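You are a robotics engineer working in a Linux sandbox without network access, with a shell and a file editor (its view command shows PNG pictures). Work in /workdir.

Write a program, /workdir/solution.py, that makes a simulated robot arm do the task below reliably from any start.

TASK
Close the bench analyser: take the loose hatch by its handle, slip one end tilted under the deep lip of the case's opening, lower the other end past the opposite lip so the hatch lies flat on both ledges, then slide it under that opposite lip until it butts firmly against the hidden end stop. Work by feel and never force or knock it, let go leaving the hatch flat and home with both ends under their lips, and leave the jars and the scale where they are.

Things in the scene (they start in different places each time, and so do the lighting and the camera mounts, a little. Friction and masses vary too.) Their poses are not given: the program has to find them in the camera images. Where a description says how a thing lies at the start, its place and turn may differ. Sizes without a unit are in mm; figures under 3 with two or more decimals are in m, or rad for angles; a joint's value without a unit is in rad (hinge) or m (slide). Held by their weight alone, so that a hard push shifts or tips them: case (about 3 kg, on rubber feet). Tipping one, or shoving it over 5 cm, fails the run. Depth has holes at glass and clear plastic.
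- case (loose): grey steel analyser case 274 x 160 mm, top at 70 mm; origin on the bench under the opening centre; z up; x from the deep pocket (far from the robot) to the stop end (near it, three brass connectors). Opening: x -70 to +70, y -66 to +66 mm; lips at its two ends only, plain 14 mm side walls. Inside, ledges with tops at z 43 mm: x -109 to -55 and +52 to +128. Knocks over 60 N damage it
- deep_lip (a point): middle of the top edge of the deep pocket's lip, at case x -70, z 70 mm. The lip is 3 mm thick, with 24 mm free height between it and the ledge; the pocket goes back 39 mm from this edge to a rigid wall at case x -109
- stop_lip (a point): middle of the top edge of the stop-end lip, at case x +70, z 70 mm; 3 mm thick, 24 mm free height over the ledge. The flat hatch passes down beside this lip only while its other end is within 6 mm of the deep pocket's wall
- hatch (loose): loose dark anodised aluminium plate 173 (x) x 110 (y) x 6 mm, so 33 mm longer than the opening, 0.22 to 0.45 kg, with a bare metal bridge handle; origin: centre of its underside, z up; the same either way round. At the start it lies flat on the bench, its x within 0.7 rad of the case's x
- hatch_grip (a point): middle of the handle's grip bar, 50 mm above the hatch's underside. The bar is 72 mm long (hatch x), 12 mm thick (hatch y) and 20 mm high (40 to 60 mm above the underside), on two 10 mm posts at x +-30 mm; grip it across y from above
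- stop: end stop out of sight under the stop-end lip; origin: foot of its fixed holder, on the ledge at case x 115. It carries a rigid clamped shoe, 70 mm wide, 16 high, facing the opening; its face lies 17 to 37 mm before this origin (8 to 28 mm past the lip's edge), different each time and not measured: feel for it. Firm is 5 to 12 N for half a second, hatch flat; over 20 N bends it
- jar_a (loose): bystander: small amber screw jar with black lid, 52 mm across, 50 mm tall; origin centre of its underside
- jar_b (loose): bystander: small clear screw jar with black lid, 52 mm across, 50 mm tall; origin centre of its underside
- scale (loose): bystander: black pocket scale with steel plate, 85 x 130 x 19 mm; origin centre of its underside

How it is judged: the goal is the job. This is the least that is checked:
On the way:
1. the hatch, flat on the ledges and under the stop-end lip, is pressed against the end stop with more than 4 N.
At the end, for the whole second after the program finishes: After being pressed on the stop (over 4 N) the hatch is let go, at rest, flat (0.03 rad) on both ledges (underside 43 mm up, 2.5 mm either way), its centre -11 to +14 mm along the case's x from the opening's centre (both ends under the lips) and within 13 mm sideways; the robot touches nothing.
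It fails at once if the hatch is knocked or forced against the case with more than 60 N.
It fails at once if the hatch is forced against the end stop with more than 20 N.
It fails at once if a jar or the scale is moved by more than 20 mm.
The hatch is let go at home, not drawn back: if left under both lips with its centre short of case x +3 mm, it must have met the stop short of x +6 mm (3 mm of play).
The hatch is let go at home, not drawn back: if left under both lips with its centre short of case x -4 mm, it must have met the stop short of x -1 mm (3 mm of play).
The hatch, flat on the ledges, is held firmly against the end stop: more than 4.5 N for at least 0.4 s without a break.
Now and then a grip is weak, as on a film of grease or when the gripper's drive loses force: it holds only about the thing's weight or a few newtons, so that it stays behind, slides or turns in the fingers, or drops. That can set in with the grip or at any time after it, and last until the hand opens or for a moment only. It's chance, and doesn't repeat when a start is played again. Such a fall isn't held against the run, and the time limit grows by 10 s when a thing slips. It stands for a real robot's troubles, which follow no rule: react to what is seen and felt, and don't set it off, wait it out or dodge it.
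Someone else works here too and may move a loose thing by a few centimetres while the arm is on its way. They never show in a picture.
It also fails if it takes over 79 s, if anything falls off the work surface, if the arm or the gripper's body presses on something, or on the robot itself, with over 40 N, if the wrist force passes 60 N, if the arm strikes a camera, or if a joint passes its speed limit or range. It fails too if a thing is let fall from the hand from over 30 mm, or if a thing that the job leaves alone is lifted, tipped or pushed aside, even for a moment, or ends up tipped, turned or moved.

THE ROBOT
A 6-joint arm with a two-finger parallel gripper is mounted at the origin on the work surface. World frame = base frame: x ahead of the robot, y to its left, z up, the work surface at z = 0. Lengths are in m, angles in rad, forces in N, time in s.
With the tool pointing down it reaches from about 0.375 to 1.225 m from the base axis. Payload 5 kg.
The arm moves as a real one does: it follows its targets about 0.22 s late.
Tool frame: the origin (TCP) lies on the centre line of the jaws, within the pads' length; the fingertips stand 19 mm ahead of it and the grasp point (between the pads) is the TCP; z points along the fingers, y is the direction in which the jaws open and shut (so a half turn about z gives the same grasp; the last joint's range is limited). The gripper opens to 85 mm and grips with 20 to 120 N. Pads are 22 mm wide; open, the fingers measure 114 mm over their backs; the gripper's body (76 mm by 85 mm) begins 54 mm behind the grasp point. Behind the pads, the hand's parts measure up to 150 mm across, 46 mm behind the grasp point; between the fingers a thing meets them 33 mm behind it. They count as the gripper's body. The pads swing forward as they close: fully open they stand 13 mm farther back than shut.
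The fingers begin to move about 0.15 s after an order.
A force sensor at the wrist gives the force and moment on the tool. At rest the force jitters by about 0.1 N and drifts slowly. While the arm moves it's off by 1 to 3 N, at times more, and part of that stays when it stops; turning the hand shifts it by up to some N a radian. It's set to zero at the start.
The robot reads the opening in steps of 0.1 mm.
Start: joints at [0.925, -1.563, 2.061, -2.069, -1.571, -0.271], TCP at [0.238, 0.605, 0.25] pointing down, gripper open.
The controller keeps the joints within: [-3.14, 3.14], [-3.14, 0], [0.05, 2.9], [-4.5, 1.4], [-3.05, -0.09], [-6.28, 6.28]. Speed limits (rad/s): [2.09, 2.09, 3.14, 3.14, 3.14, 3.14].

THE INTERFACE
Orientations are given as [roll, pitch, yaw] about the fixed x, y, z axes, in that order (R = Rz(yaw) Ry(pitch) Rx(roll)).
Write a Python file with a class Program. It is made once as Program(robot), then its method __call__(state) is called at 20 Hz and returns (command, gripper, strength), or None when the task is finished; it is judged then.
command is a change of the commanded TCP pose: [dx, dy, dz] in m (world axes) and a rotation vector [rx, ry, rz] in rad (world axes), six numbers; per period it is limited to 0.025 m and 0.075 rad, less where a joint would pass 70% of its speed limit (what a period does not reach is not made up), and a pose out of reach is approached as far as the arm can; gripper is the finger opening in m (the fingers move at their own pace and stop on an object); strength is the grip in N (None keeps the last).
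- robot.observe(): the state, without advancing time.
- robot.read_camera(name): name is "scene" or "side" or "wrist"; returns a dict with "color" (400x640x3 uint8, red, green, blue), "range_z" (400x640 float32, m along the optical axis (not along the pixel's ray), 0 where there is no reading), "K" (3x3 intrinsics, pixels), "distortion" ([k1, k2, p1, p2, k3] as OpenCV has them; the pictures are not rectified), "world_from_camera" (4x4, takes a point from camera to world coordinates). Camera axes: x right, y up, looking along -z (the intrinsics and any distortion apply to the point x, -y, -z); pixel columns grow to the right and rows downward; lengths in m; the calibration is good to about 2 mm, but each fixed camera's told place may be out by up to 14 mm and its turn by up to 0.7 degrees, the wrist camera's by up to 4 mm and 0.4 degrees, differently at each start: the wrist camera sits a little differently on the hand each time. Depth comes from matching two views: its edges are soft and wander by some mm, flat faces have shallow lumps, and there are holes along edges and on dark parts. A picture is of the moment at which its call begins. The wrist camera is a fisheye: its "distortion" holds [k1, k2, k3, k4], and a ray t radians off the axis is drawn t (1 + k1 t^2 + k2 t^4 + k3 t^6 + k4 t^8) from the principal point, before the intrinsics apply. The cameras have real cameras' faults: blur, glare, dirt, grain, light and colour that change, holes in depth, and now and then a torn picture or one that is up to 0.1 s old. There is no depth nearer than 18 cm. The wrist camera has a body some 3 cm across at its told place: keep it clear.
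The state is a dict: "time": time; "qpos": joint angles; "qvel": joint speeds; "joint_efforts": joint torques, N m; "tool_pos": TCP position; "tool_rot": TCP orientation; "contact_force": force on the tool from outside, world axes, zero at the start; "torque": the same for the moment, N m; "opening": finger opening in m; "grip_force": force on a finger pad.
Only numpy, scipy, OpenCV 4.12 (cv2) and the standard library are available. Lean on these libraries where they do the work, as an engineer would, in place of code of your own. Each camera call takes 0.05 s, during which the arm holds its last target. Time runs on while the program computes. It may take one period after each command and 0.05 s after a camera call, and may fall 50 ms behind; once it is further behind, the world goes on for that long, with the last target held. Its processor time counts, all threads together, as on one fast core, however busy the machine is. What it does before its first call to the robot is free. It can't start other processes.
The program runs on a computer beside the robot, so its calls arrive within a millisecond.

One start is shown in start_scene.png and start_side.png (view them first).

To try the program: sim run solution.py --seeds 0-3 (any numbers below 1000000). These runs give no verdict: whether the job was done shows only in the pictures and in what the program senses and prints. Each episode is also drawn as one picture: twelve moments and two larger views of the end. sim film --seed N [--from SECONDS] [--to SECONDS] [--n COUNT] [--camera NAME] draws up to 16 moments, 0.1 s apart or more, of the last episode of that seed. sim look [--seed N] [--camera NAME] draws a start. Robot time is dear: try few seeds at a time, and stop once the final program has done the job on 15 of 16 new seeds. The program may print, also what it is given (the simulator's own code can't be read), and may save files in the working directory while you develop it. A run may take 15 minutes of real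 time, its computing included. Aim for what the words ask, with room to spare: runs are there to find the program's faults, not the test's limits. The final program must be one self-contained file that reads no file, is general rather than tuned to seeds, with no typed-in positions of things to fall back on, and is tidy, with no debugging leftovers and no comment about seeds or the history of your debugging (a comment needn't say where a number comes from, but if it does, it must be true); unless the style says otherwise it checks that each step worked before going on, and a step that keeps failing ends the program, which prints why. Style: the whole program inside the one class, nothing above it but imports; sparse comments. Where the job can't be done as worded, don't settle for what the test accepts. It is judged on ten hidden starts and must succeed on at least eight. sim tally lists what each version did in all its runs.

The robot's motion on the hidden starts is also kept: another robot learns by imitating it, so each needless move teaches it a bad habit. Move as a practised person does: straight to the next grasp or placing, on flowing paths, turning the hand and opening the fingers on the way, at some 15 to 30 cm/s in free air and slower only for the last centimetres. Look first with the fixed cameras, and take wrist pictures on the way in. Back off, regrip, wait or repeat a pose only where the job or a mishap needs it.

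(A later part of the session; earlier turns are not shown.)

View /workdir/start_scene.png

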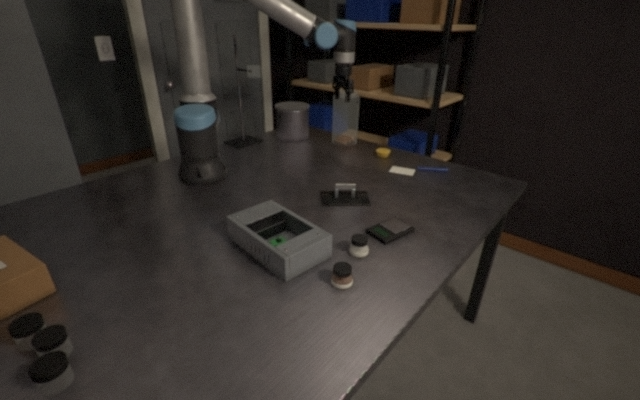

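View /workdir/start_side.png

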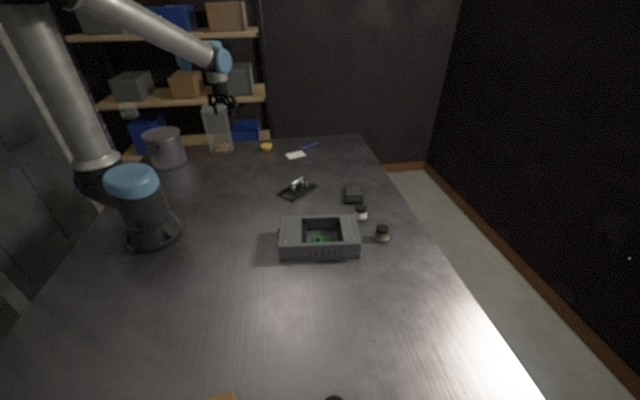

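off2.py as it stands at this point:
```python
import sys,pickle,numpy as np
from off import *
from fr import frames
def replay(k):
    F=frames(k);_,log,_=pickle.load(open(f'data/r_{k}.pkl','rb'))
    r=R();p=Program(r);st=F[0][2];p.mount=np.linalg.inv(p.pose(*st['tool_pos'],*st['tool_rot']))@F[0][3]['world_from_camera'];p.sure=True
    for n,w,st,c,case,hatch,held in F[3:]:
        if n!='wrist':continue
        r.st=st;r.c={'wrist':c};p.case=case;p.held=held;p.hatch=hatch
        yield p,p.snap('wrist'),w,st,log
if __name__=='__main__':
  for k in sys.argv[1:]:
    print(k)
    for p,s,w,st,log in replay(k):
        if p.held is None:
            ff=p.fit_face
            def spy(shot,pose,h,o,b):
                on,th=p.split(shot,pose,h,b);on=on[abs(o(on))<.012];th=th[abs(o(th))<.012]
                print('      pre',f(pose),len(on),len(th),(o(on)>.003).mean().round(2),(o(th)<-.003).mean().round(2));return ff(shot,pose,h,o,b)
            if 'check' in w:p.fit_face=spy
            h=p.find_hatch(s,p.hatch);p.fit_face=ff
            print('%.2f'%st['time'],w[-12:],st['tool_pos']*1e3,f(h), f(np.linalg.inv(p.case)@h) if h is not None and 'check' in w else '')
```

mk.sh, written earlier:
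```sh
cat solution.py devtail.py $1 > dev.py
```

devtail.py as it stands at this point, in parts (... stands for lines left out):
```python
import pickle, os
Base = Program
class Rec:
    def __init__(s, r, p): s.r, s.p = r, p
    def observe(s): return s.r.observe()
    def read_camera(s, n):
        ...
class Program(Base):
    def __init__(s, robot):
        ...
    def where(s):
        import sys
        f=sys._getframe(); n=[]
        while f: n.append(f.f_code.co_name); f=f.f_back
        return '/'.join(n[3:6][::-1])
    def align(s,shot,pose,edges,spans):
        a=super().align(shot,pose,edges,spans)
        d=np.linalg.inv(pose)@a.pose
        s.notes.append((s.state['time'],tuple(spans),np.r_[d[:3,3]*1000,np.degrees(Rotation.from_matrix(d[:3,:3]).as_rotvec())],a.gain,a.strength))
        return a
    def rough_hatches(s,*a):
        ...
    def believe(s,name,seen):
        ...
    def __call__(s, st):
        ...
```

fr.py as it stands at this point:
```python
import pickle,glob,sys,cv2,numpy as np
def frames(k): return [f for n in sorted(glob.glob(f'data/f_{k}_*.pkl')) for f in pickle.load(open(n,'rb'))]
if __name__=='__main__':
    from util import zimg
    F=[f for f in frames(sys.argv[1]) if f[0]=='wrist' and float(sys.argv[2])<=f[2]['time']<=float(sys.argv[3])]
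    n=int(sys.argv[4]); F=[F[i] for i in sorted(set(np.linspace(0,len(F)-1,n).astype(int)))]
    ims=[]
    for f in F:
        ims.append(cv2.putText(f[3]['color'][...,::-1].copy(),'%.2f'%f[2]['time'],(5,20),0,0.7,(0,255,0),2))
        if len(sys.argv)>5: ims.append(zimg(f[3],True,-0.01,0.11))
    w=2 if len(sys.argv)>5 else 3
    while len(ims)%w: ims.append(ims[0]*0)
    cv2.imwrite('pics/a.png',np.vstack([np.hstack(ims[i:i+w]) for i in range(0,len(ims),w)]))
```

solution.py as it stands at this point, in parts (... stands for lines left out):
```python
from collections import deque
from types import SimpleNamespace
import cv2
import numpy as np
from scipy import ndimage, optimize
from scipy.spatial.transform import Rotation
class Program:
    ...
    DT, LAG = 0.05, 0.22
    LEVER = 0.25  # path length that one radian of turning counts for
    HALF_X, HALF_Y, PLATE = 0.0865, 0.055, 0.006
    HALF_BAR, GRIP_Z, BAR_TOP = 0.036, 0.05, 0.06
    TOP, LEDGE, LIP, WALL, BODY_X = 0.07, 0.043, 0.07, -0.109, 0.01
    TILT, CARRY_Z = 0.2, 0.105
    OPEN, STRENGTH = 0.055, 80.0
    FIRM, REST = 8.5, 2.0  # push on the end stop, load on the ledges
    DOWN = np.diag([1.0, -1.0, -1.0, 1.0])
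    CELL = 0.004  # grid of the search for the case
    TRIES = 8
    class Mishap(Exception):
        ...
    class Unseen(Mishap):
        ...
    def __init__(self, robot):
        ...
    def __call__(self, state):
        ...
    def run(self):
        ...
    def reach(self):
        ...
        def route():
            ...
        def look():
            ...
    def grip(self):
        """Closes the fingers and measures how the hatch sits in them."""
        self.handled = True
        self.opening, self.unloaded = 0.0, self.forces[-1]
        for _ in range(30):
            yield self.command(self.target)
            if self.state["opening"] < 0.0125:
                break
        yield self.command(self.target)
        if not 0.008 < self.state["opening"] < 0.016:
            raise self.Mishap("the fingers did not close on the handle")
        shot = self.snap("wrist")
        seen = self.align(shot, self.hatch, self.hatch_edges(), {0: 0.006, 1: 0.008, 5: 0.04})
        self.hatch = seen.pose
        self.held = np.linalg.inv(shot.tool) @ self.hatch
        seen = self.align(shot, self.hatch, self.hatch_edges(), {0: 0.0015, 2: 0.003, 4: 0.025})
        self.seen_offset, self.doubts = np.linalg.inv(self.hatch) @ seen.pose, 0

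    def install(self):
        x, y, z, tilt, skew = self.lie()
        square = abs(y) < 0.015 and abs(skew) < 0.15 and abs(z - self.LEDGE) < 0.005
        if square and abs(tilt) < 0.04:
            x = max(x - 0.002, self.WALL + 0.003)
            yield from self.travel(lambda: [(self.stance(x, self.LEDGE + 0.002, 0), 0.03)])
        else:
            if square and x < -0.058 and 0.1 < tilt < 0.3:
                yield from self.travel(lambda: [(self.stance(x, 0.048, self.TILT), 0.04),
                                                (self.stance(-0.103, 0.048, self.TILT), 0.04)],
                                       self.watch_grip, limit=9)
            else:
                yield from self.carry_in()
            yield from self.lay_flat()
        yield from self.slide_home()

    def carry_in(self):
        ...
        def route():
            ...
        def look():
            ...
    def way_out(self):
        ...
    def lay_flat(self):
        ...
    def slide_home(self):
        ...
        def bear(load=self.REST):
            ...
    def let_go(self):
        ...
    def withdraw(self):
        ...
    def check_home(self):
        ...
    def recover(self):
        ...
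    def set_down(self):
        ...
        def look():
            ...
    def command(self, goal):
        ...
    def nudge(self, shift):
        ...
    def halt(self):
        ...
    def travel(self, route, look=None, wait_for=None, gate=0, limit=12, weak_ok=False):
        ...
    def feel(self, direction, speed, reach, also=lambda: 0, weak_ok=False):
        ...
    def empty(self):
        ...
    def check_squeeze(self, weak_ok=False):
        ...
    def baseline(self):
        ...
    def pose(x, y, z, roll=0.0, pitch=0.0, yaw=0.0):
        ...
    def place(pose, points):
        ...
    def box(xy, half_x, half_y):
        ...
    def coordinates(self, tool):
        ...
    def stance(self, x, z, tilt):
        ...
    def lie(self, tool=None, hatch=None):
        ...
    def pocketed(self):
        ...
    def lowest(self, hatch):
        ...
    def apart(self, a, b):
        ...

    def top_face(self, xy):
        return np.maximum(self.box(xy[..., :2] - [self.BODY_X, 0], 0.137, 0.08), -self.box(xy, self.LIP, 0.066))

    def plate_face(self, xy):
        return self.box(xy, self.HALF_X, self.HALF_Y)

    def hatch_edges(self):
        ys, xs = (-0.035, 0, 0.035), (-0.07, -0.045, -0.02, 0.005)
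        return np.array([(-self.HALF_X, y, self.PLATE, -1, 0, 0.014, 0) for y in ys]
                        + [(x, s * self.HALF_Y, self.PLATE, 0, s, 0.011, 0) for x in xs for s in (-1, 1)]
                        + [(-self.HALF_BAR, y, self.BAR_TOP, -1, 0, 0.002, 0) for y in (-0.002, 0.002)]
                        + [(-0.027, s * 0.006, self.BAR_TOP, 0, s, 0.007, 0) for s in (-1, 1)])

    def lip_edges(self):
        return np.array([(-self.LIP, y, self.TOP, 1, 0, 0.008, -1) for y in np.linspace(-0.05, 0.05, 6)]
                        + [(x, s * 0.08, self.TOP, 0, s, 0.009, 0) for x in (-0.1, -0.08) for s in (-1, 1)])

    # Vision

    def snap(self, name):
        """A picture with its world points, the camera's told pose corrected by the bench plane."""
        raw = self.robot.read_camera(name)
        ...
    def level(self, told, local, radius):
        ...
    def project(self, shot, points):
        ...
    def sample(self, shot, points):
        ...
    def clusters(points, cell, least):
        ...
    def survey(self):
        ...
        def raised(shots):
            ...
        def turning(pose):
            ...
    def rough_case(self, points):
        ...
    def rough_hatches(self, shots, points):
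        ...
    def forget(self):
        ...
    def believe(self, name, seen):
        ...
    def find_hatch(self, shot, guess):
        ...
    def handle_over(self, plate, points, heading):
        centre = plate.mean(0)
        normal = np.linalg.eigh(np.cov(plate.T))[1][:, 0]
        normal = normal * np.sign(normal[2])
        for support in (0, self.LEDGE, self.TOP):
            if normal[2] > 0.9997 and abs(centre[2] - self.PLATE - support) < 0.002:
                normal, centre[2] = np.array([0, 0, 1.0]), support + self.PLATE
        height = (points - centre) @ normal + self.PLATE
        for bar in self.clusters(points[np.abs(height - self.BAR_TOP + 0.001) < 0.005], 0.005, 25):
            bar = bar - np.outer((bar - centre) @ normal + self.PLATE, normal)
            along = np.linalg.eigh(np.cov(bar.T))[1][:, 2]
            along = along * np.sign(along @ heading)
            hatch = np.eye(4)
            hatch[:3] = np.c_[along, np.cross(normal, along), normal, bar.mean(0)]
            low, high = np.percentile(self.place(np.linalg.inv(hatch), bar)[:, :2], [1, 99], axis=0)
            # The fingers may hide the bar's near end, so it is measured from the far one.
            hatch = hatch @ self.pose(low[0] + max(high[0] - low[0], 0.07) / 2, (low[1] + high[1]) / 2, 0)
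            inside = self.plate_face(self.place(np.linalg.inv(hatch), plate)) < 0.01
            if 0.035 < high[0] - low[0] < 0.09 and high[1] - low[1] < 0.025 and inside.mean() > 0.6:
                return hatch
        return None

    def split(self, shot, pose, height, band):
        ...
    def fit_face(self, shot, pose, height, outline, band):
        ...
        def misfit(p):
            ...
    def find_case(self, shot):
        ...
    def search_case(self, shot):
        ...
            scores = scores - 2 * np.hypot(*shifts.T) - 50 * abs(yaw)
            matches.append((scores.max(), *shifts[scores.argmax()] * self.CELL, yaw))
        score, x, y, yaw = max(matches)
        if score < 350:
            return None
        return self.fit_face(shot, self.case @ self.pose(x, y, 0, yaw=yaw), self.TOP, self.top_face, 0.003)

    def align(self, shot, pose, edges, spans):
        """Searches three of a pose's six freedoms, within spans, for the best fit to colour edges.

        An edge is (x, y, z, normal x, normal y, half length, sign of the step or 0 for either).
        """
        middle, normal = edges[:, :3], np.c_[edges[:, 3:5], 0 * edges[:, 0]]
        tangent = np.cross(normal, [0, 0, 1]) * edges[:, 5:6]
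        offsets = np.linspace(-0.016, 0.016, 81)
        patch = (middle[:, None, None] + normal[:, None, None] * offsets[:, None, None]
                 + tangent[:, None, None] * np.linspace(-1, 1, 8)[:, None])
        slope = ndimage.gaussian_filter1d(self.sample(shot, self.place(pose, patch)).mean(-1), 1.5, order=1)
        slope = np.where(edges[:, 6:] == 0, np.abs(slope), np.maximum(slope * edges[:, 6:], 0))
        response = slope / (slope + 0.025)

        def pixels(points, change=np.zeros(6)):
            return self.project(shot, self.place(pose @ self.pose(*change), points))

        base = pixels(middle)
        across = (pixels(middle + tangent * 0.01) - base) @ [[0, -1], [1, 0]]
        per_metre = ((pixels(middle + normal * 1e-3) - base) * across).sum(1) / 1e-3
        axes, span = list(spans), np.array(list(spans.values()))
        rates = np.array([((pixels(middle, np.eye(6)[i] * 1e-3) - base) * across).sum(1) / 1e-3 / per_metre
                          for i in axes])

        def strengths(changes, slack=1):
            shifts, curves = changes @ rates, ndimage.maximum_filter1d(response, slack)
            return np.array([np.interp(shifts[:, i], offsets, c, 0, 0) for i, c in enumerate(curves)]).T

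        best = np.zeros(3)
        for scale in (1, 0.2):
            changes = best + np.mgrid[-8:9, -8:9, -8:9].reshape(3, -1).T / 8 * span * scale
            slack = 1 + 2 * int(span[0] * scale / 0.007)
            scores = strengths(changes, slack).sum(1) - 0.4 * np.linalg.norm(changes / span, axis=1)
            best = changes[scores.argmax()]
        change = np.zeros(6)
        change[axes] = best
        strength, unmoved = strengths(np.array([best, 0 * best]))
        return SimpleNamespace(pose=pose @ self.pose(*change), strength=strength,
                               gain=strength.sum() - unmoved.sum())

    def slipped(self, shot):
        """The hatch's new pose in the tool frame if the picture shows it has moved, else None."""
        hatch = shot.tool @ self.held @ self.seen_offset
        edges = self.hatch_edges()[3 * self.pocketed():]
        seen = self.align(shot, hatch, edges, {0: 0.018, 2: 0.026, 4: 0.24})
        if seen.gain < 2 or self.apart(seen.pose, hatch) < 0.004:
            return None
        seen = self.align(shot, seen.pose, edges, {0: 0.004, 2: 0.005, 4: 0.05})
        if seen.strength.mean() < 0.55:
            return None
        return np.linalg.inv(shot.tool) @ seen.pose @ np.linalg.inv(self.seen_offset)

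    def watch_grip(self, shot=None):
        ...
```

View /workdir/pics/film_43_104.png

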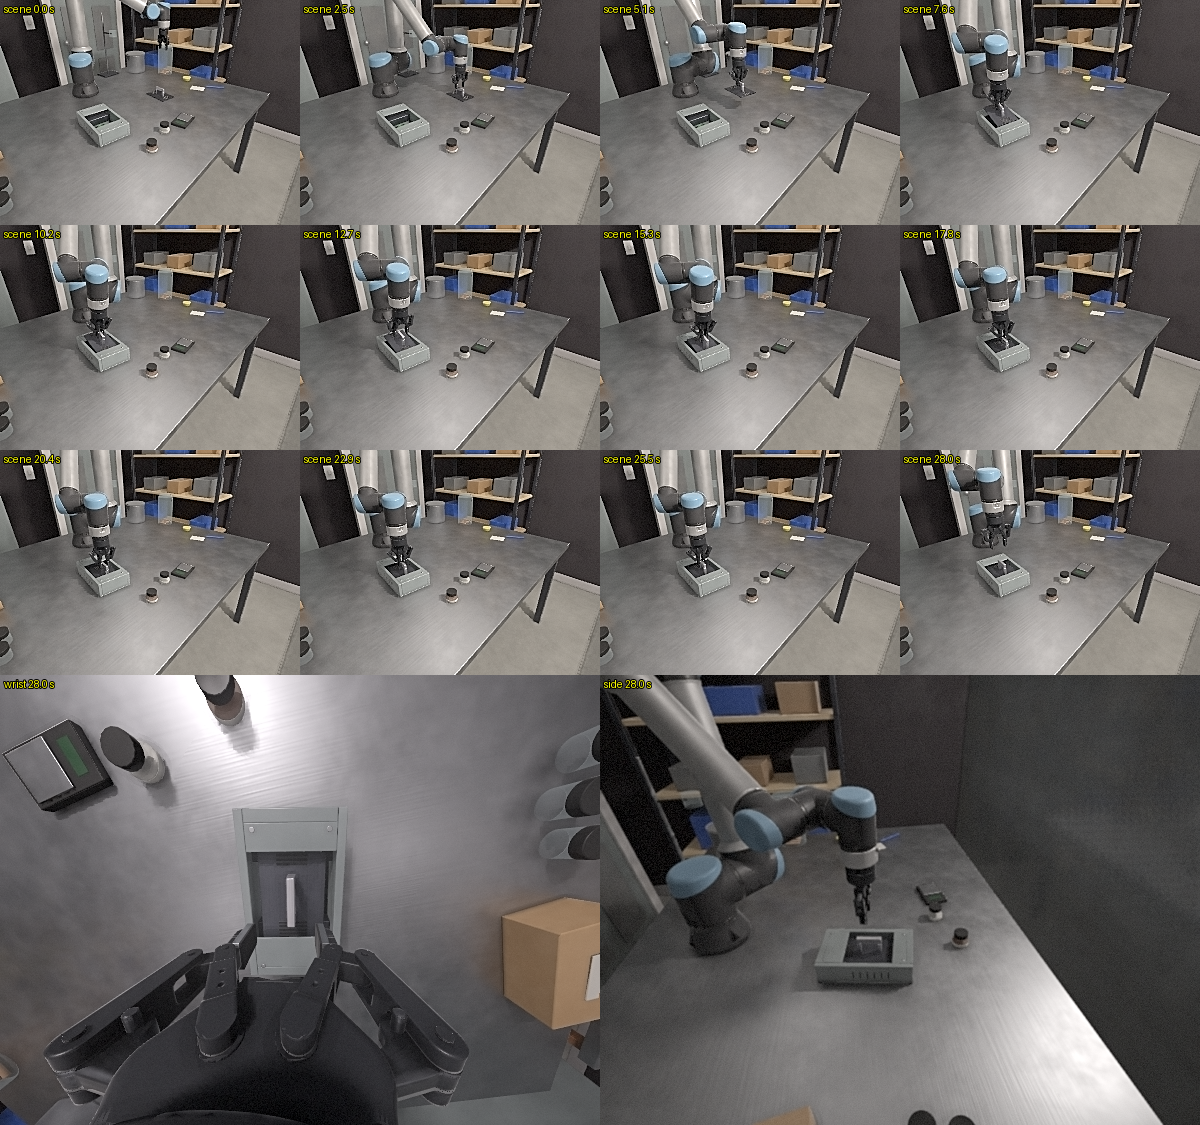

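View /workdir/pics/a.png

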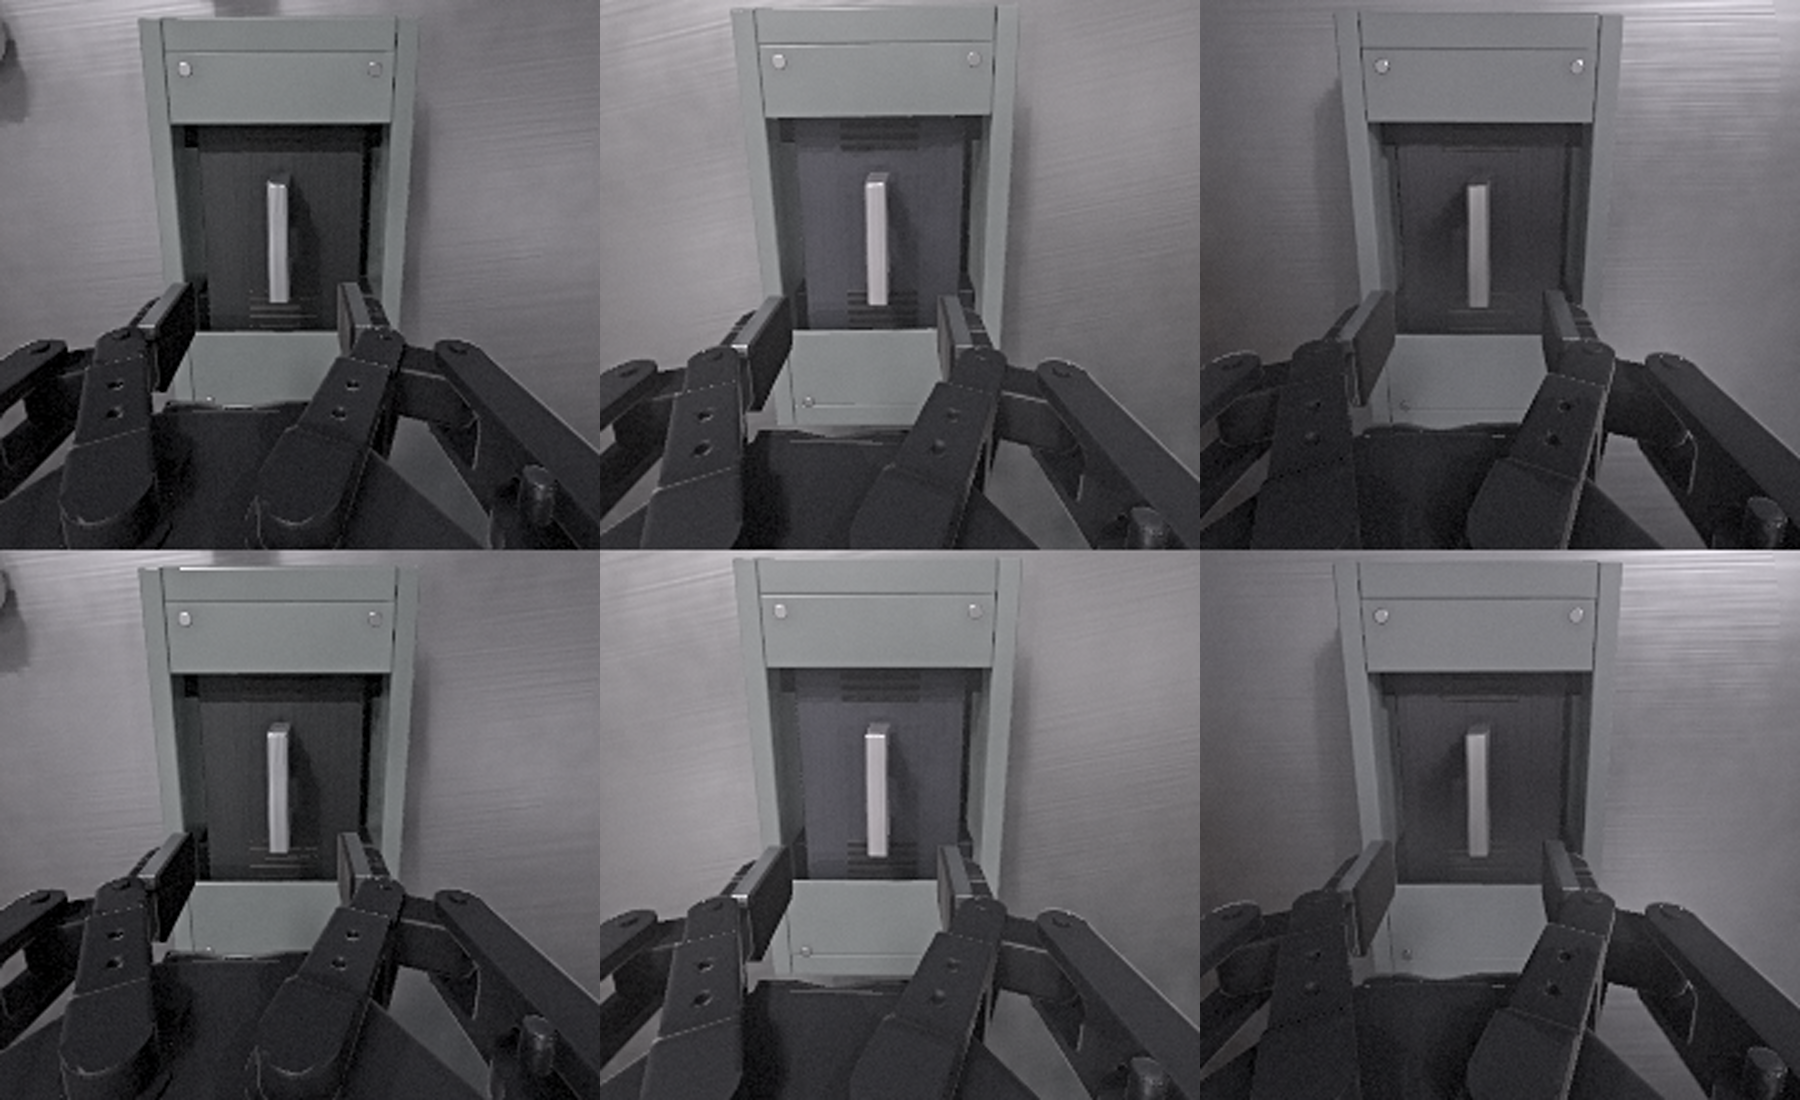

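```bash
cd /workdir; cp solution.py old.py; python3 - <<'E'
s=open('solution.py').read()
def rep(a,b):
    global s
    assert s.count(a)==1,(a,s.count(a)); s=s.replace(a,b)
def between(a,b,new):
    global s
    i=s.index(a); j=s.index(b,i); s=s[:i]+new+s[j:]
rep("low[0] + max(high[0] - low[0], 0.07) / 2","low[0] + self.HALF_BAR")
between('''        seen = self.align(shot, self.hatch, self.hatch_edges(), {0: 0.006''',"    def install",'''        self.held = np.linalg.inv(shot.tool) @ self.hatch
        edges = self.hatch_edges()
        along = 0.002 if self.pocketed() else 0.006
        self.hatch = self.align(shot, self.hatch, edges, {0: along, 1: 0.006, 5: 0.03}).pose
        self.held = np.linalg.inv(shot.tool) @ self.hatch
        seen = self.align(shot, self.hatch, edges, {0: 0.0015, 2: 0.003, 4: 0.025})
        self.seen_offset, self.doubts = np.linalg.inv(self.hatch) @ seen.pose, 0

''')
between("    def hatch_edges","    def lip_edges",'''    def hatch_edges(self):
        """The bar's far end (three pieces, first), its sides, and what shows of the plate's rim."""
        edges = [(-self.HALF_BAR, y, self.BAR_TOP, -1, 0, 0.0015, 0) for y in (-0.003, 0, 0.003)]
        edges += [(-0.027, s * 0.006, self.BAR_TOP, 0, s, 0.007, 0) for s in (-1, 1)]
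        edges += [(x, s * self.HALF_Y, self.PLATE, 0, s, 0.011, 0)
                  for x in (-0.07, -0.045, -0.02, 0.005) for s in (-1, 1)]
        if not self.pocketed():
            edges += [(-self.HALF_X, y, self.PLATE, -1, 0, 0.014, 0) for y in (-0.035, 0, 0.035)]
        return np.array(edges)

''')
rep("def align(self, shot, pose, edges, spans):","def align(self, shot, pose, edges, spans, allowed=lambda changes: True):")
rep("best = changes[scores.argmax()]","best = changes[np.where(allowed(changes), scores, -np.inf).argmax()]")
rep('''        return SimpleNamespace(pose=pose @ self.pose(*change), strength=strength,
                               gain=strength.sum() - unmoved.sum())
''','''        return SimpleNamespace(pose=pose @ self.pose(*change), strength=strength,
                               gain=strength - unmoved, shift=best @ rates)
''')
between('''        edges = self.hatch_edges()[3 *''',"        seen = self.align(shot, seen.pose",'''        edges = self.hatch_edges()
        seen = self.align(shot, hatch, edges, {0: 0.018, 2: 0.026, 4: 0.24}, lambda change: change[:, 1] < 0.003)
        # The opening's rim can pass for the plate's, so the bar's end must have moved as well.
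        bar_moved = abs(seen.shift[1]) > 0.0012 and seen.gain[:3].mean() > 0.2
        if not bar_moved or seen.gain.sum() < 2 or self.apart(seen.pose, hatch) < 0.004:
            return None
''')
rep('''(self.stance(-0.103, 0.048, self.TILT), 0.04)]''','''(self.stance(-0.102, 0.048, self.TILT), 0.04)]''')
open('solution.py','w').write(s)
E
sed -i 's/a\.gain,a\.strength/a.gain.sum(),a.strength/; s/def align(s,shot,pose,edges,spans)/def align(s,shot,pose,edges,spans,*x)/; s/super().align(shot,pose,edges,spans)/super().align(shot,pose,edges,spans,*x)/' devtail.py
cat > off3.py <<'E'
import sys,glob,collections
from off2 import *
P=Program.pose
G=P(0,0,0.05)
slips={'none':np.eye(4),'z8':P(0,0,-.008),'z18':P(0,0,-.018),'x+':P(.008,0,0),'x-':P(-.008,0,0),'p+':G@P(0,0,0,pitch=.12)@np.linalg.inv(G),'p-':G@P(0,0,0,pitch=-.12)@np.linalg.inv(G)}
for n in sorted(glob.glob('data/r_*')):
    k=n[7:-4];out=collections.defaultdict(str);ref=None;ex=[]
    for p,s,w,st,log in replay(k):
        if w.endswith('run/grip'):
            p.held=np.linalg.inv(s.tool)@p.hatch;e=p.hatch_edges()
            h=p.align(s,p.hatch,e,{0:.006,1:.006,5:.03}).pose;ref=np.linalg.inv(s.tool)@h
            p.seen_offset=np.linalg.inv(h)@p.align(s,h,e,{0:.0015,2:.003,4:.025}).pose
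            for a in slips: out[a]+='|'
        elif p.held is not None and 'set_down' not in w:
            p.tool=s.tool;p.held=ref;pk=p.pocketed()
            if pk:
                ex.append([ (np.linalg.inv(s.tool@ref)@p.align(s,s.tool@ref@P(d,0,0),p.hatch_edges(),{0:.002,1:.006,5:.03}).pose)[:2,3]*1e3 for d in(-.001,.001)])
            for a,S in slips.items():
                p.held=ref@np.linalg.inv(S);p.pocketed=lambda:pk
                r=p.slipped(s);del p.pocketed
                out[a]+=(',' if pk else '.') if r is None else str(min(9,int(p.apart(r,ref)*1e3)))
    print(k,'pocket align err',np.abs(ex).max((0,1)))
    for a in out:print('  %5s'%a,out[a])
E
python3 off3.py
```

```text
Traceback (most recent call last):
  File "/workdir/off3.py", line 10, in <module>
    p.held=np.linalg.inv(s.tool)@p.hatch;e=p.hatch_edges()
                                           ~~~~~~~~~~~~~^^
  File "/workdir/solution.py", line 456, in hatch_edges
    if not self.pocketed():
           ~~~~~~~~~~~~~^^
  File "/workdir/solution.py", line 434, in pocketed
    x, y, z, _, _ = self.lie()
                    ~~~~~~~~^^
  File "/workdir/solution.py", line 428, in lie
    hatch = (self.tool if tool is None else tool) @ self.held
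             ^^^^^^^^^
AttributeError: 'Program' object has no attribute 'tool'
```

```bash
cd /workdir; sed -i 's/p.held=np.linalg.inv(s.tool)@p.hatch;e=/p.tool=s.tool;p.held=np.linalg.inv(s.tool)@p.hatch;e=/' off3.py; python3 off3.py
```

```text
0.480_0.337 pocket align err [0.6 0.3]
   none |..............|........,,,,,,,,,
     z8 |00000000010399|00012242100011004
    z18 |00011110001299|00012732000199,95
     x+ |00112211011392|001152..,,,,,,,,,
     x- |01222111011434|00012743101000000
     p+ |11223222011393|1112576211212,,,,
     p- |212233222115.4|122157931455996,6
0.494_-0.204 pocket align err [0.6 0.8]
   none |...............,,,,,,,,,
     z8 |0100000000100021221,,,9,
    z18 |1100000000010021122,4,,9
     x+ |000000000000.12,,,,,,,,,
     x- |000000000002111222133432
     p+ |1011111110122122336,,,4,
     p- |000111112012223227,,,,,,
0.520_0.263 pocket align err [1.  0.8]
   none |................,,,,,,,,,
     z8 |112222222231069644462,,,,
    z18 |1111333333221499534638899
     x+ |......333322.9..,37,,,,,,
     x- |2223444332232597557475525
     p+ |234344344434139.,,74,,,,,
     p- |33444444443439..439999999
0.596_-0.212 pocket align err [1.  0.6]
   none |..............,,,,,,,,,
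     z8 |00000111111002001145776
    z18 |00111222121002111234184
     x+ |00222222222.01,,,,,,,9,
     x- |00222222121203213311222
     p+ |01212222222113233533,,,
     p- |021333333232.323679999,
```

```bash
cd /workdir; rm -f data/f_* data/r_* old.py; python3 - <<'E'
s=open('solution.py').read()
a='''                break
        yield self.command(self.target)
        if not 0.008'''
assert s.count(a)==1
s=s.replace(a,'''                break
        for _ in range(2):
            yield self.command(self.target)
        if not 0.008''')
open('solution.py','w').write(s)
E
cat > plan.txt <<'E'
[("z<0.056 and x<-0.08 and abs(y)<0.01",0.02,0.12,0),("'slide_home/feel' in tag and x>-0.098",0.01203,99,1)]
E
rm -rf locks; mkdir locks; sh mk.sh fault.py; sim run dev.py --seeds 104,106
```

```text
seed 104: ran (21.85 s)
  peaks (forces smoothed over 0.04 s; joint_speed as a share of its limit): {'wrist_N': 9.39, 'joint_speed': 0.29}
  printed:
    FAULT ('z<0.056 and x<-0.08 and abs(y)<0.01', 0.02, 0.12, 0)
      [0.20] hatch jumped
      fault at 7.65 [-0.082 -0.     0.05   0.2  ]
    8.0 s: the grip has gone weak
    The hatch is home at +1.1 mm, pressed on the stop with 8.5 N.
    0.0:reach/travel 2.7:grip 3.2:carry_in/travel 8.0:recover/halt 8.2:recover/set_down/feel 8.5:reach/travel 10.4:grip 10.9:travel 11.8:lay_flat/feel 13.2:lay_flat 13.2:lay_flat/travel 14.6:slide_home/feel 15.2:slide_home 15.7:slide_home/feel 18.0:slide_home 19.6:withdraw/travel 20.5:
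    HHHHHHHHccccCCCCCCCCCCCHHH scores [1.3  0.34 0.3 ]
    top gains [0.4 3.5 5.2]
    hold 7.6..9.1 end lie [-85.4   0.2  43.8  -1.9   0.1]
    log 0.494_-0.204 home centre 1.1
seed 106: ran (30.8 s)
  peaks (forces smoothed over 0.04 s; joint_speed as a share of its limit): {'wrist_N': 8.59, 'joint_speed': 0.32}
  printed:
    FAULT ("'slide_home/feel' in tag and x>-0.098", 0.01203, 99, 1)
      fault at 15.35 [-0.098 -0.     0.043 -0.   ]
    19.4 s: the end stop was not felt
      [22.05] hatch jumped
    The hatch is home at -1.4 mm, pressed on the stop with 8.1 N.
    0.0:reach/travel 5.2:grip 5.8:carry_in/travel 10.9:lay_flat/feel 12.2:lay_flat 12.3:lay_flat/travel 13.6:slide_home/feel 14.4:slide_home 14.8:slide_home/feel 19.4:recover/halt 19.6:recover/set_down/feel 21.2:reach/travel 23.4:grip 23.9:travel 24.4:slide_home/feel 26.9:slide_home 28.5:withdraw/travel 29.4:
    hhhhhhHHHcccccccCCCCCCCCChHHHh scores [1.59 0.27 0.17]
    top gains [1.3 1.4 1.9]
    hold 7.0..8.4 end lie [-87.9   0.   43.5  -2.1  -0.1]
    log 0.520_0.263 home centre -1.4
seed 104 drawn, picture: /workdir/pics/film_49_104.png
seed 106 drawn, picture: /workdir/pics/film_49_106.png
2 run
```

```bash
cd /workdir; rm -f data/f_* data/r_*; md5sum solution.py; sim run solution.py --seeds 200-207
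```

```text
2eae0c951ee3d3528175b91440832112  solution.py
seed 200: ran (17.8 s, 0.05 s of it while the program computed)
  peaks (forces smoothed over 0.04 s; joint_speed as a share of its limit): {'wrist_N': 9.28, 'joint_speed': 0.27}
  printed:
    The hatch is home at -3.3 mm, pressed on the stop with 8.3 N.
seed 201: ran (18.61 s, 0.11 s of it while the program computed)
  peaks (forces smoothed over 0.04 s; joint_speed as a share of its limit): {'wrist_N': 9.08, 'joint_speed': 0.32}
  printed:
    The hatch is home at +3.8 mm, pressed on the stop with 8.4 N.
seed 202: ran (17.71 s, 0.11 s of it while the program computed)
  peaks (forces smoothed over 0.04 s; joint_speed as a share of its limit): {'wrist_N': 9.91, 'joint_speed': 0.3}
  printed:
    The hatch is home at -0.8 mm, pressed on the stop with 8.8 N.
seed 203: ran (18.31 s, 0.11 s of it while the program computed)
  peaks (forces smoothed over 0.04 s; joint_speed as a share of its limit): {'wrist_N': 8.58, 'joint_speed': 0.29}; upsets: ['hatch was moved 23 mm at 2.1 s']
  printed:
    The hatch is home at -1.2 mm, pressed on the stop with 8.4 N.
seed 204: ran (19.39 s, 0.09 s of it while the program computed)
  peaks (forces smoothed over 0.04 s; joint_speed as a share of its limit): {'wrist_N': 9.03, 'joint_speed': 0.27}
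  printed:
    The hatch is home at +9.2 mm, pressed on the stop with 8.3 N.
seed 205: ran (17.82 s, 0.07 s of it while the program computed)
  peaks (forces smoothed over 0.04 s; joint_speed as a share of its limit): {'wrist_N': 9.35, 'joint_speed': 0.26}; upsets: ['hatch was moved 21 mm at 1.7 s']
  printed:
    The hatch is home at -4.6 mm, pressed on the stop with 8.6 N.
seed 206: ran (19.72 s, 0.12 s of it while the program computed)
  peaks (forces smoothed over 0.04 s; joint_speed as a share of its limit): {'wrist_N': 9.31, 'joint_speed': 0.27}; upsets: ['hatch was moved 22 mm at 2.0 s']
  printed:
    The hatch is home at +9.2 mm, pressed on the stop with 8.4 N.
seed 207: ran (18.32 s, 0.23 s of it while the program computed)
  peaks (forces smoothed over 0.04 s; joint_speed as a share of its limit): {'wrist_N': 8.35, 'joint_speed': 0.28}; upsets: ['hatch was moved 16 mm at 1.8 s']
  printed:
    The hatch is home at +1.8 mm, pressed on the stop with 7.6 N.
seed 200 drawn, picture: /workdir/pics/film_57_200.png
seed 201 drawn, picture: /workdir/pics/film_57_201.png
seed 202 drawn, picture: /workdir/pics/film_57_202.png
seed 203 drawn, picture: /workdir/pics/film_57_203.png
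seed 204 drawn, picture: /workdir/pics/film_57_204.png
seed 205 drawn, picture: /workdir/pics/film_57_205.png
seed 206 drawn, picture: /workdir/pics/film_57_206.png
seed 207 drawn, picture: /workdir/pics/film_57_207.png
8 run
```

```bash
cd /workdir; sim run solution.py --seeds 208-215; python3 - <<'E'
import cv2,numpy as np,glob
ims=[]
for s in range(200,216):
    a=cv2.imread(glob.glob(f'pics/film_*_{s}.png')[0])
    ims.append(cv2.putText(a[675+20:675+350,60:540].copy(),str(s),(5,20),0,0.7,(0,255,0),2))
cv2.imwrite('pics/a.png',np.vstack([np.hstack(ims[i:i+4]) for i in range(0,16,4)]))
E
```

View /workdir/pics/a.png

```text
seed 208: ran (18.28 s, 0.23 s of it while the program computed)
  peaks (forces smoothed over 0.04 s; joint_speed as a share of its limit): {'wrist_N': 9.73, 'joint_speed': 0.26}
  printed:
    The hatch is home at +0.0 mm, pressed on the stop with 8.3 N.
seed 209: ran (19.58 s, 0.28 s of it while the program computed)
  peaks (forces smoothed over 0.04 s; joint_speed as a share of its limit): {'wrist_N': 8.98, 'joint_speed': 0.3}
  printed:
    The hatch is home at +1.4 mm, pressed on the stop with 8.2 N.
seed 210: ran (21.82 s, 0.27 s of it while the program computed)
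  peaks (forces smoothed over 0.04 s; joint_speed as a share of its limit): {'wrist_N': 8.8, 'joint_speed': 0.37}; upsets: ['hatch was moved 23 mm at 3.2 s']
  printed:
    The hatch is home at +10.7 mm, pressed on the stop with 8.2 N.
seed 211: ran (17.74 s, 0.34 s of it while the program computed)
  peaks (forces smoothed over 0.04 s; joint_speed as a share of its limit): {'wrist_N': 9.55, 'joint_speed': 0.28}; upsets: ['hatch was moved 22 mm at 2.0 s']
  printed:
    The hatch is home at -7.2 mm, pressed on the stop with 8.6 N.
seed 212: ran (18.6 s)
  peaks (forces smoothed over 0.04 s; joint_speed as a share of its limit): {'wrist_N': 10.12, 'joint_speed': 0.38}
  printed:
    The hatch is home at -7.0 mm, pressed on the stop with 8.2 N.
seed 213: ran (19.65 s, 0.05 s of it while the program computed)
  peaks (forces smoothed over 0.04 s; joint_speed as a share of its limit): {'wrist_N': 8.69, 'joint_speed': 0.4}
  printed:
    The hatch is home at -6.0 mm, pressed on the stop with 8.1 N.
seed 214: ran (17.95 s)
  peaks (forces smoothed over 0.04 s; joint_speed as a share of its limit): {'wrist_N': 9.27, 'joint_speed': 0.26}; upsets: ['hatch was moved 24 mm at 2.0 s']
  printed:
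    The hatch is home at +0.7 mm, pressed on the stop with 7.8 N.
seed 215: ran (17.94 s, 0.29 s of it while the program computed)
  peaks (forces smoothed over 0.04 s; joint_speed as a share of its limit): {'wrist_N': 8.41, 'joint_speed': 0.24}; upsets: ['hatch was moved 25 mm at 1.8 s']
  printed:
    The hatch is home at -0.6 mm, pressed on the stop with 7.9 N.
seed 208 drawn, picture: /workdir/pics/film_65_208.png
seed 209 drawn, picture: /workdir/pics/film_65_209.png
seed 210 drawn, picture: /workdir/pics/film_65_210.png
seed 211 drawn, picture: /workdir/pics/film_65_211.png
seed 212 drawn, picture: /workdir/pics/film_65_212.png
seed 213 drawn, picture: /workdir/pics/film_65_213.png
seed 214 drawn, picture: /workdir/pics/film_65_214.png
seed 215 drawn, picture: /workdir/pics/film_65_215.png
8 run
```

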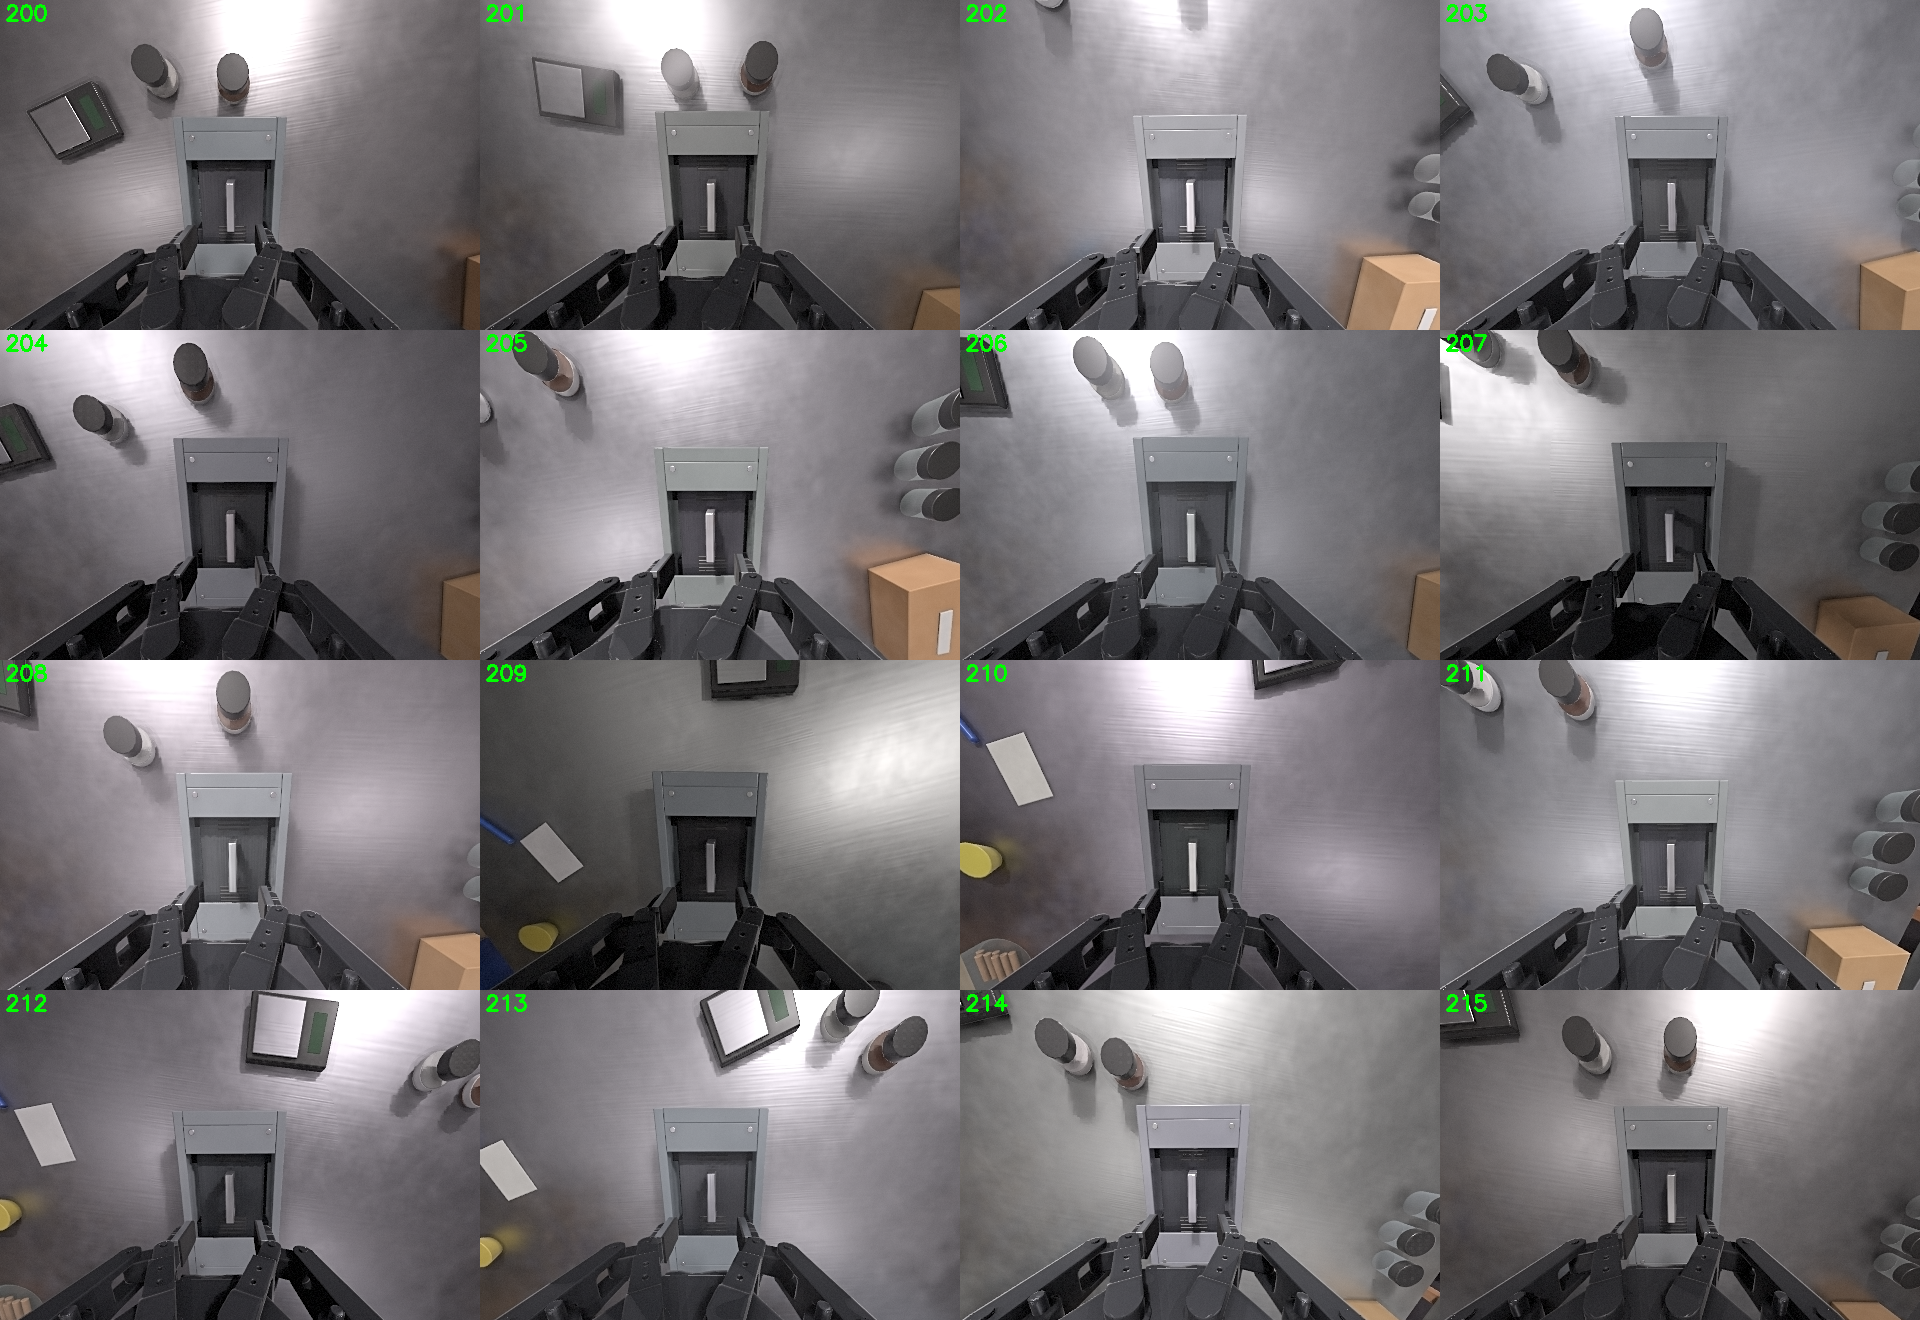

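```bash
cd /workdir; python3 - <<'E'
import numpy as np
from solution import Program
from scipy.spatial.transform import Rotation as Ro
class R:
    def observe(s): return s.st
r=R();p=Program(r)
p.case=p.pose(.55,-.2,0,yaw=np.pi);p.hatch=p.pose(.5,.3,0,yaw=3.0)
p.target=p.pose(0,0,.022)@p.hatch@p.grasp;p.held=np.linalg.inv(p.target)@p.hatch;p.opening=0
def job():
    yield from p.let_go(); print('stayed',p.stayed); yield from p.reach()
p.job=job();t=0;op=.011
while True:
    r.st=dict(time=t,tool_pos=p.target[:3,3],tool_rot=Ro.from_matrix(p.target[:3,:3]).as_euler('xyz'),contact_force=np.zeros(3),grip_force=0,opening=op)
    o=p(r.st)
    if o is None:break
    op=min(o[1],op+.0075);t+=.05
print(round(t,2),p.target[:3,3],op)
E
sim tally; md5sum solution.py; rm -rf data locks __pycache__ cap.py cap2.py coarse.py dev.py devtail.py fault.py fr.py mk.sh off*.py plan.txt show.py util.py; ls; grep -n "#" solution.py
```

```text
stayed True
0.8 [0.5  0.3  0.05] 0.055
versions 1-2: 8 runs
version 3, dev.py: 2 runs, on seeds 0-1; peak wrist force 9 N, highest fall 7 mm, largest shift of a thing to be left alone 0 mm
version 4, dev.py: 3 runs, on seeds 1-3; peak wrist force 9 N, highest fall 0 mm, largest shift of a thing to be left alone 0 mm
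version 5, dev.py: 4 runs, on seeds 4-7; peak wrist force 15 N, highest fall 0 mm, largest shift of a thing to be left alone 0 mm
version 6, dev.py: 4 runs, on seeds 8-11; peak wrist force 18 N, highest fall 63 mm, largest shift of a thing to be left alone 0 mm
version 7, dev.py: 4 runs, on seeds 12-15; peak wrist force 9 N, highest fall 15 mm, largest shift of a thing to be left alone 0 mm
version 8, dev.py: 4 runs, on seeds 16-19; peak wrist force 26 N, highest fall 63 mm, largest shift of a thing to be left alone 0 mm
version 9, dev.py: 4 runs, on seeds 20-23; peak wrist force 10 N, highest fall 21 mm, largest shift of a thing to be left alone 14 mm
version 10, dev.py: 2 runs, on seeds 20-21; peak wrist force 9 N, highest fall 29 mm, largest shift of a thing to be left alone 0 mm
version 11, solution.py: 8 runs, on seeds 100-107; peak wrist force 25 N, highest fall 1 mm, largest shift of a thing to be left alone 0 mm
version 12, dev.py: 4 runs, on seeds 101-102,104,106; peak wrist force 14 N, highest fall 1 mm, largest shift of a thing to be left alone 0 mm
version 13, dev.py: 2 runs, on seeds 104,106; peak wrist force 9 N, highest fall 2 mm, largest shift of a thing to be left alone 0 mm
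version 14, solution.py as it stands: 16 runs, on seeds 200-215; peak wrist force 10 N, highest fall 0 mm, largest shift of a thing to be left alone 0 mm
2eae0c951ee3d3528175b91440832112  solution.py
pics
solution.py
start_scene.png
start_side.png
17:    LEVER = 0.25  # path length that one radian of turning counts for
23:    FIRM, REST = 8.5, 2.0  # push on the end stop, load on the ledges
25:    CELL = 0.004  # grid of the search for the case
43:        self.held = None  # the hatch's pose in the tool frame
60:    # The job
93:            # Leaning back brings a handle out from behind the fingers in the picture.
211:        # No stop can be met before the hatch's centre is at -8.5 mm, or after +11.5 mm.
232:            # The push acts below the grip, so more load is needed to keep the far end down.
312:    # Motion
400:    # Geometry
465:    # Vision
474:        # The tool's pose is taken from the camera's, so that it is right for a late picture too.
638:                    return None  # The bar's end may be cut off by the depth's near limit.
640:                # In the case the lips hide much of the outline, and the handle alone has to do.
659:            # The fingers may hide the bar's near end, so it is measured from the far one.
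773:        # The opening's rim can pass for the plate's, so the bar's end must have moved as well.
```

```bash
cd /workdir; python3 - <<'E'
import cv2,numpy as np
rows=[]
for s in range(20,24):
    a=cv2.imread(f'pics/film_33_{s}.png')
    t=[a[225*(i//4):225*(i//4+1),300*(i%4):300*(i%4+1)] for i in (0,2,3,4,5,11)]
    rows.append(np.hstack([cv2.resize(x[70:185,85:235],None,fx=2.15,fy=2.15,interpolation=cv2.INTER_CUBIC) for x in t]))
cv2.imwrite('pics/a.png',np.vstack(rows))
E
sim film --seed 23 --from 4.3 --to 11 --n 16 --camera wrist
```

View /workdir/pics/a.png

```text
picture: /workdir/pics/part_2_23.png
```

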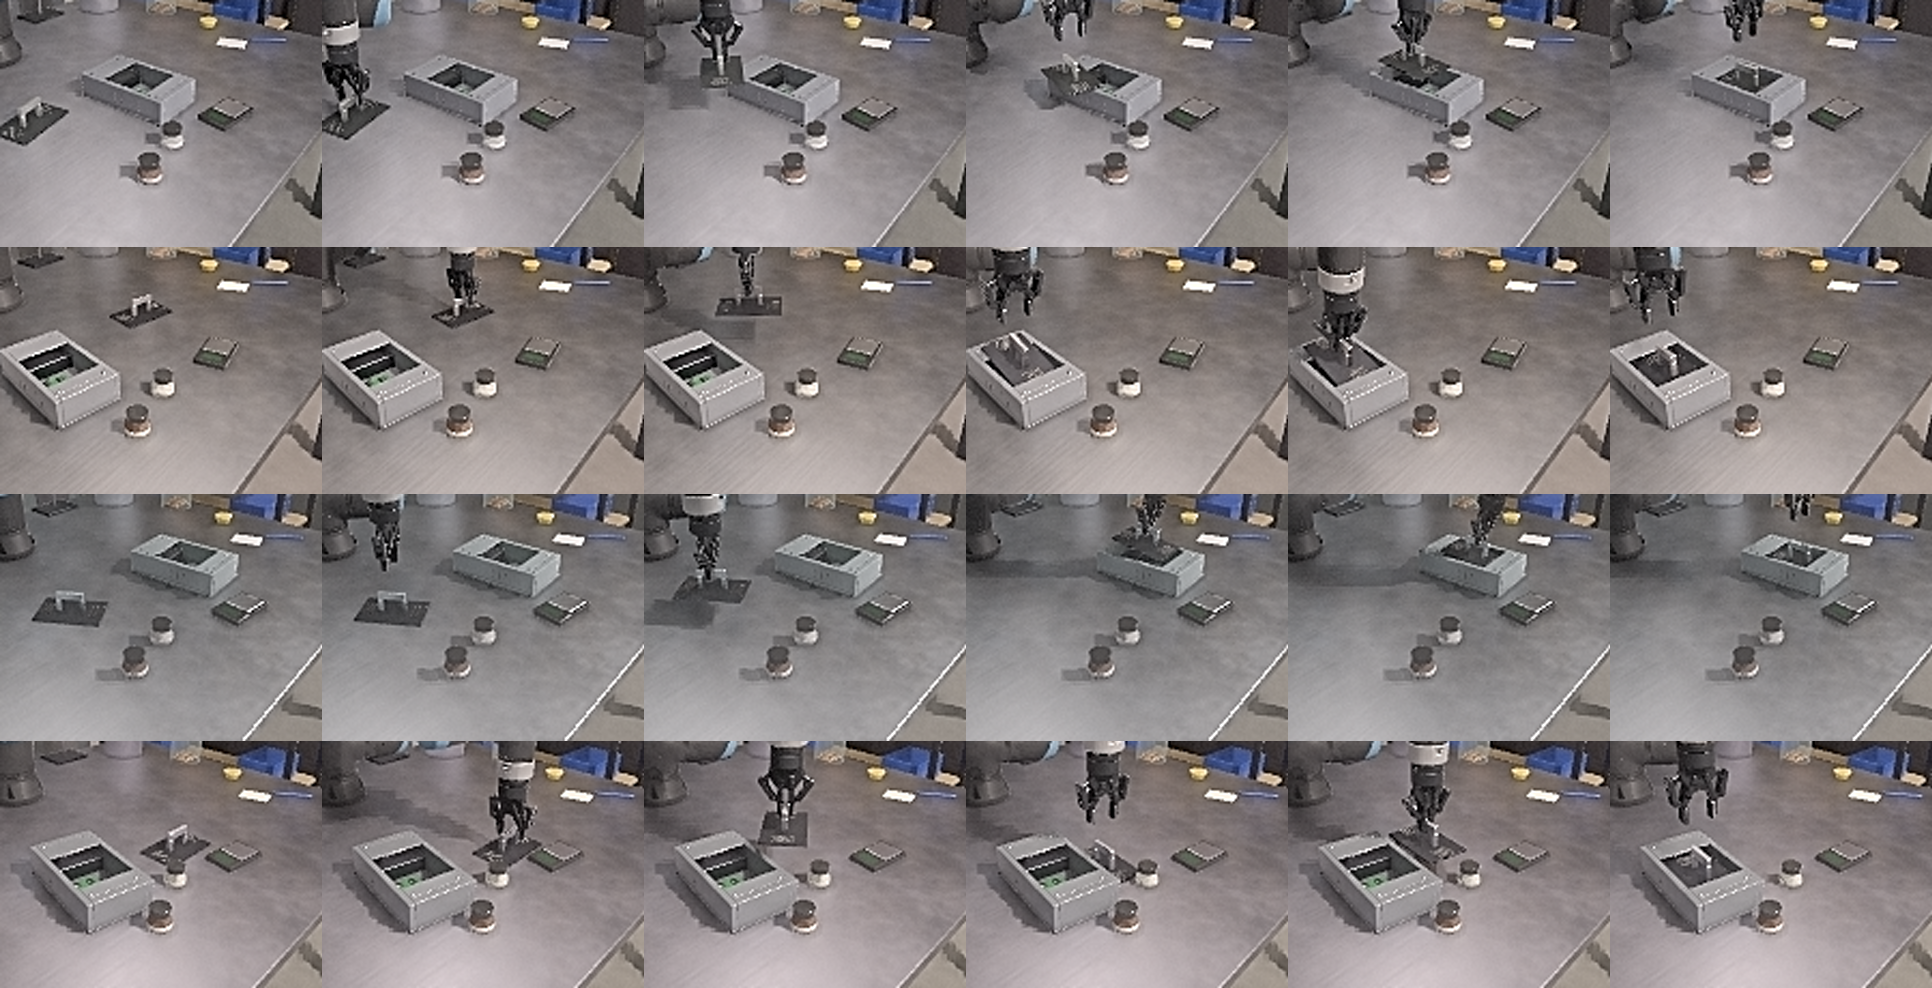

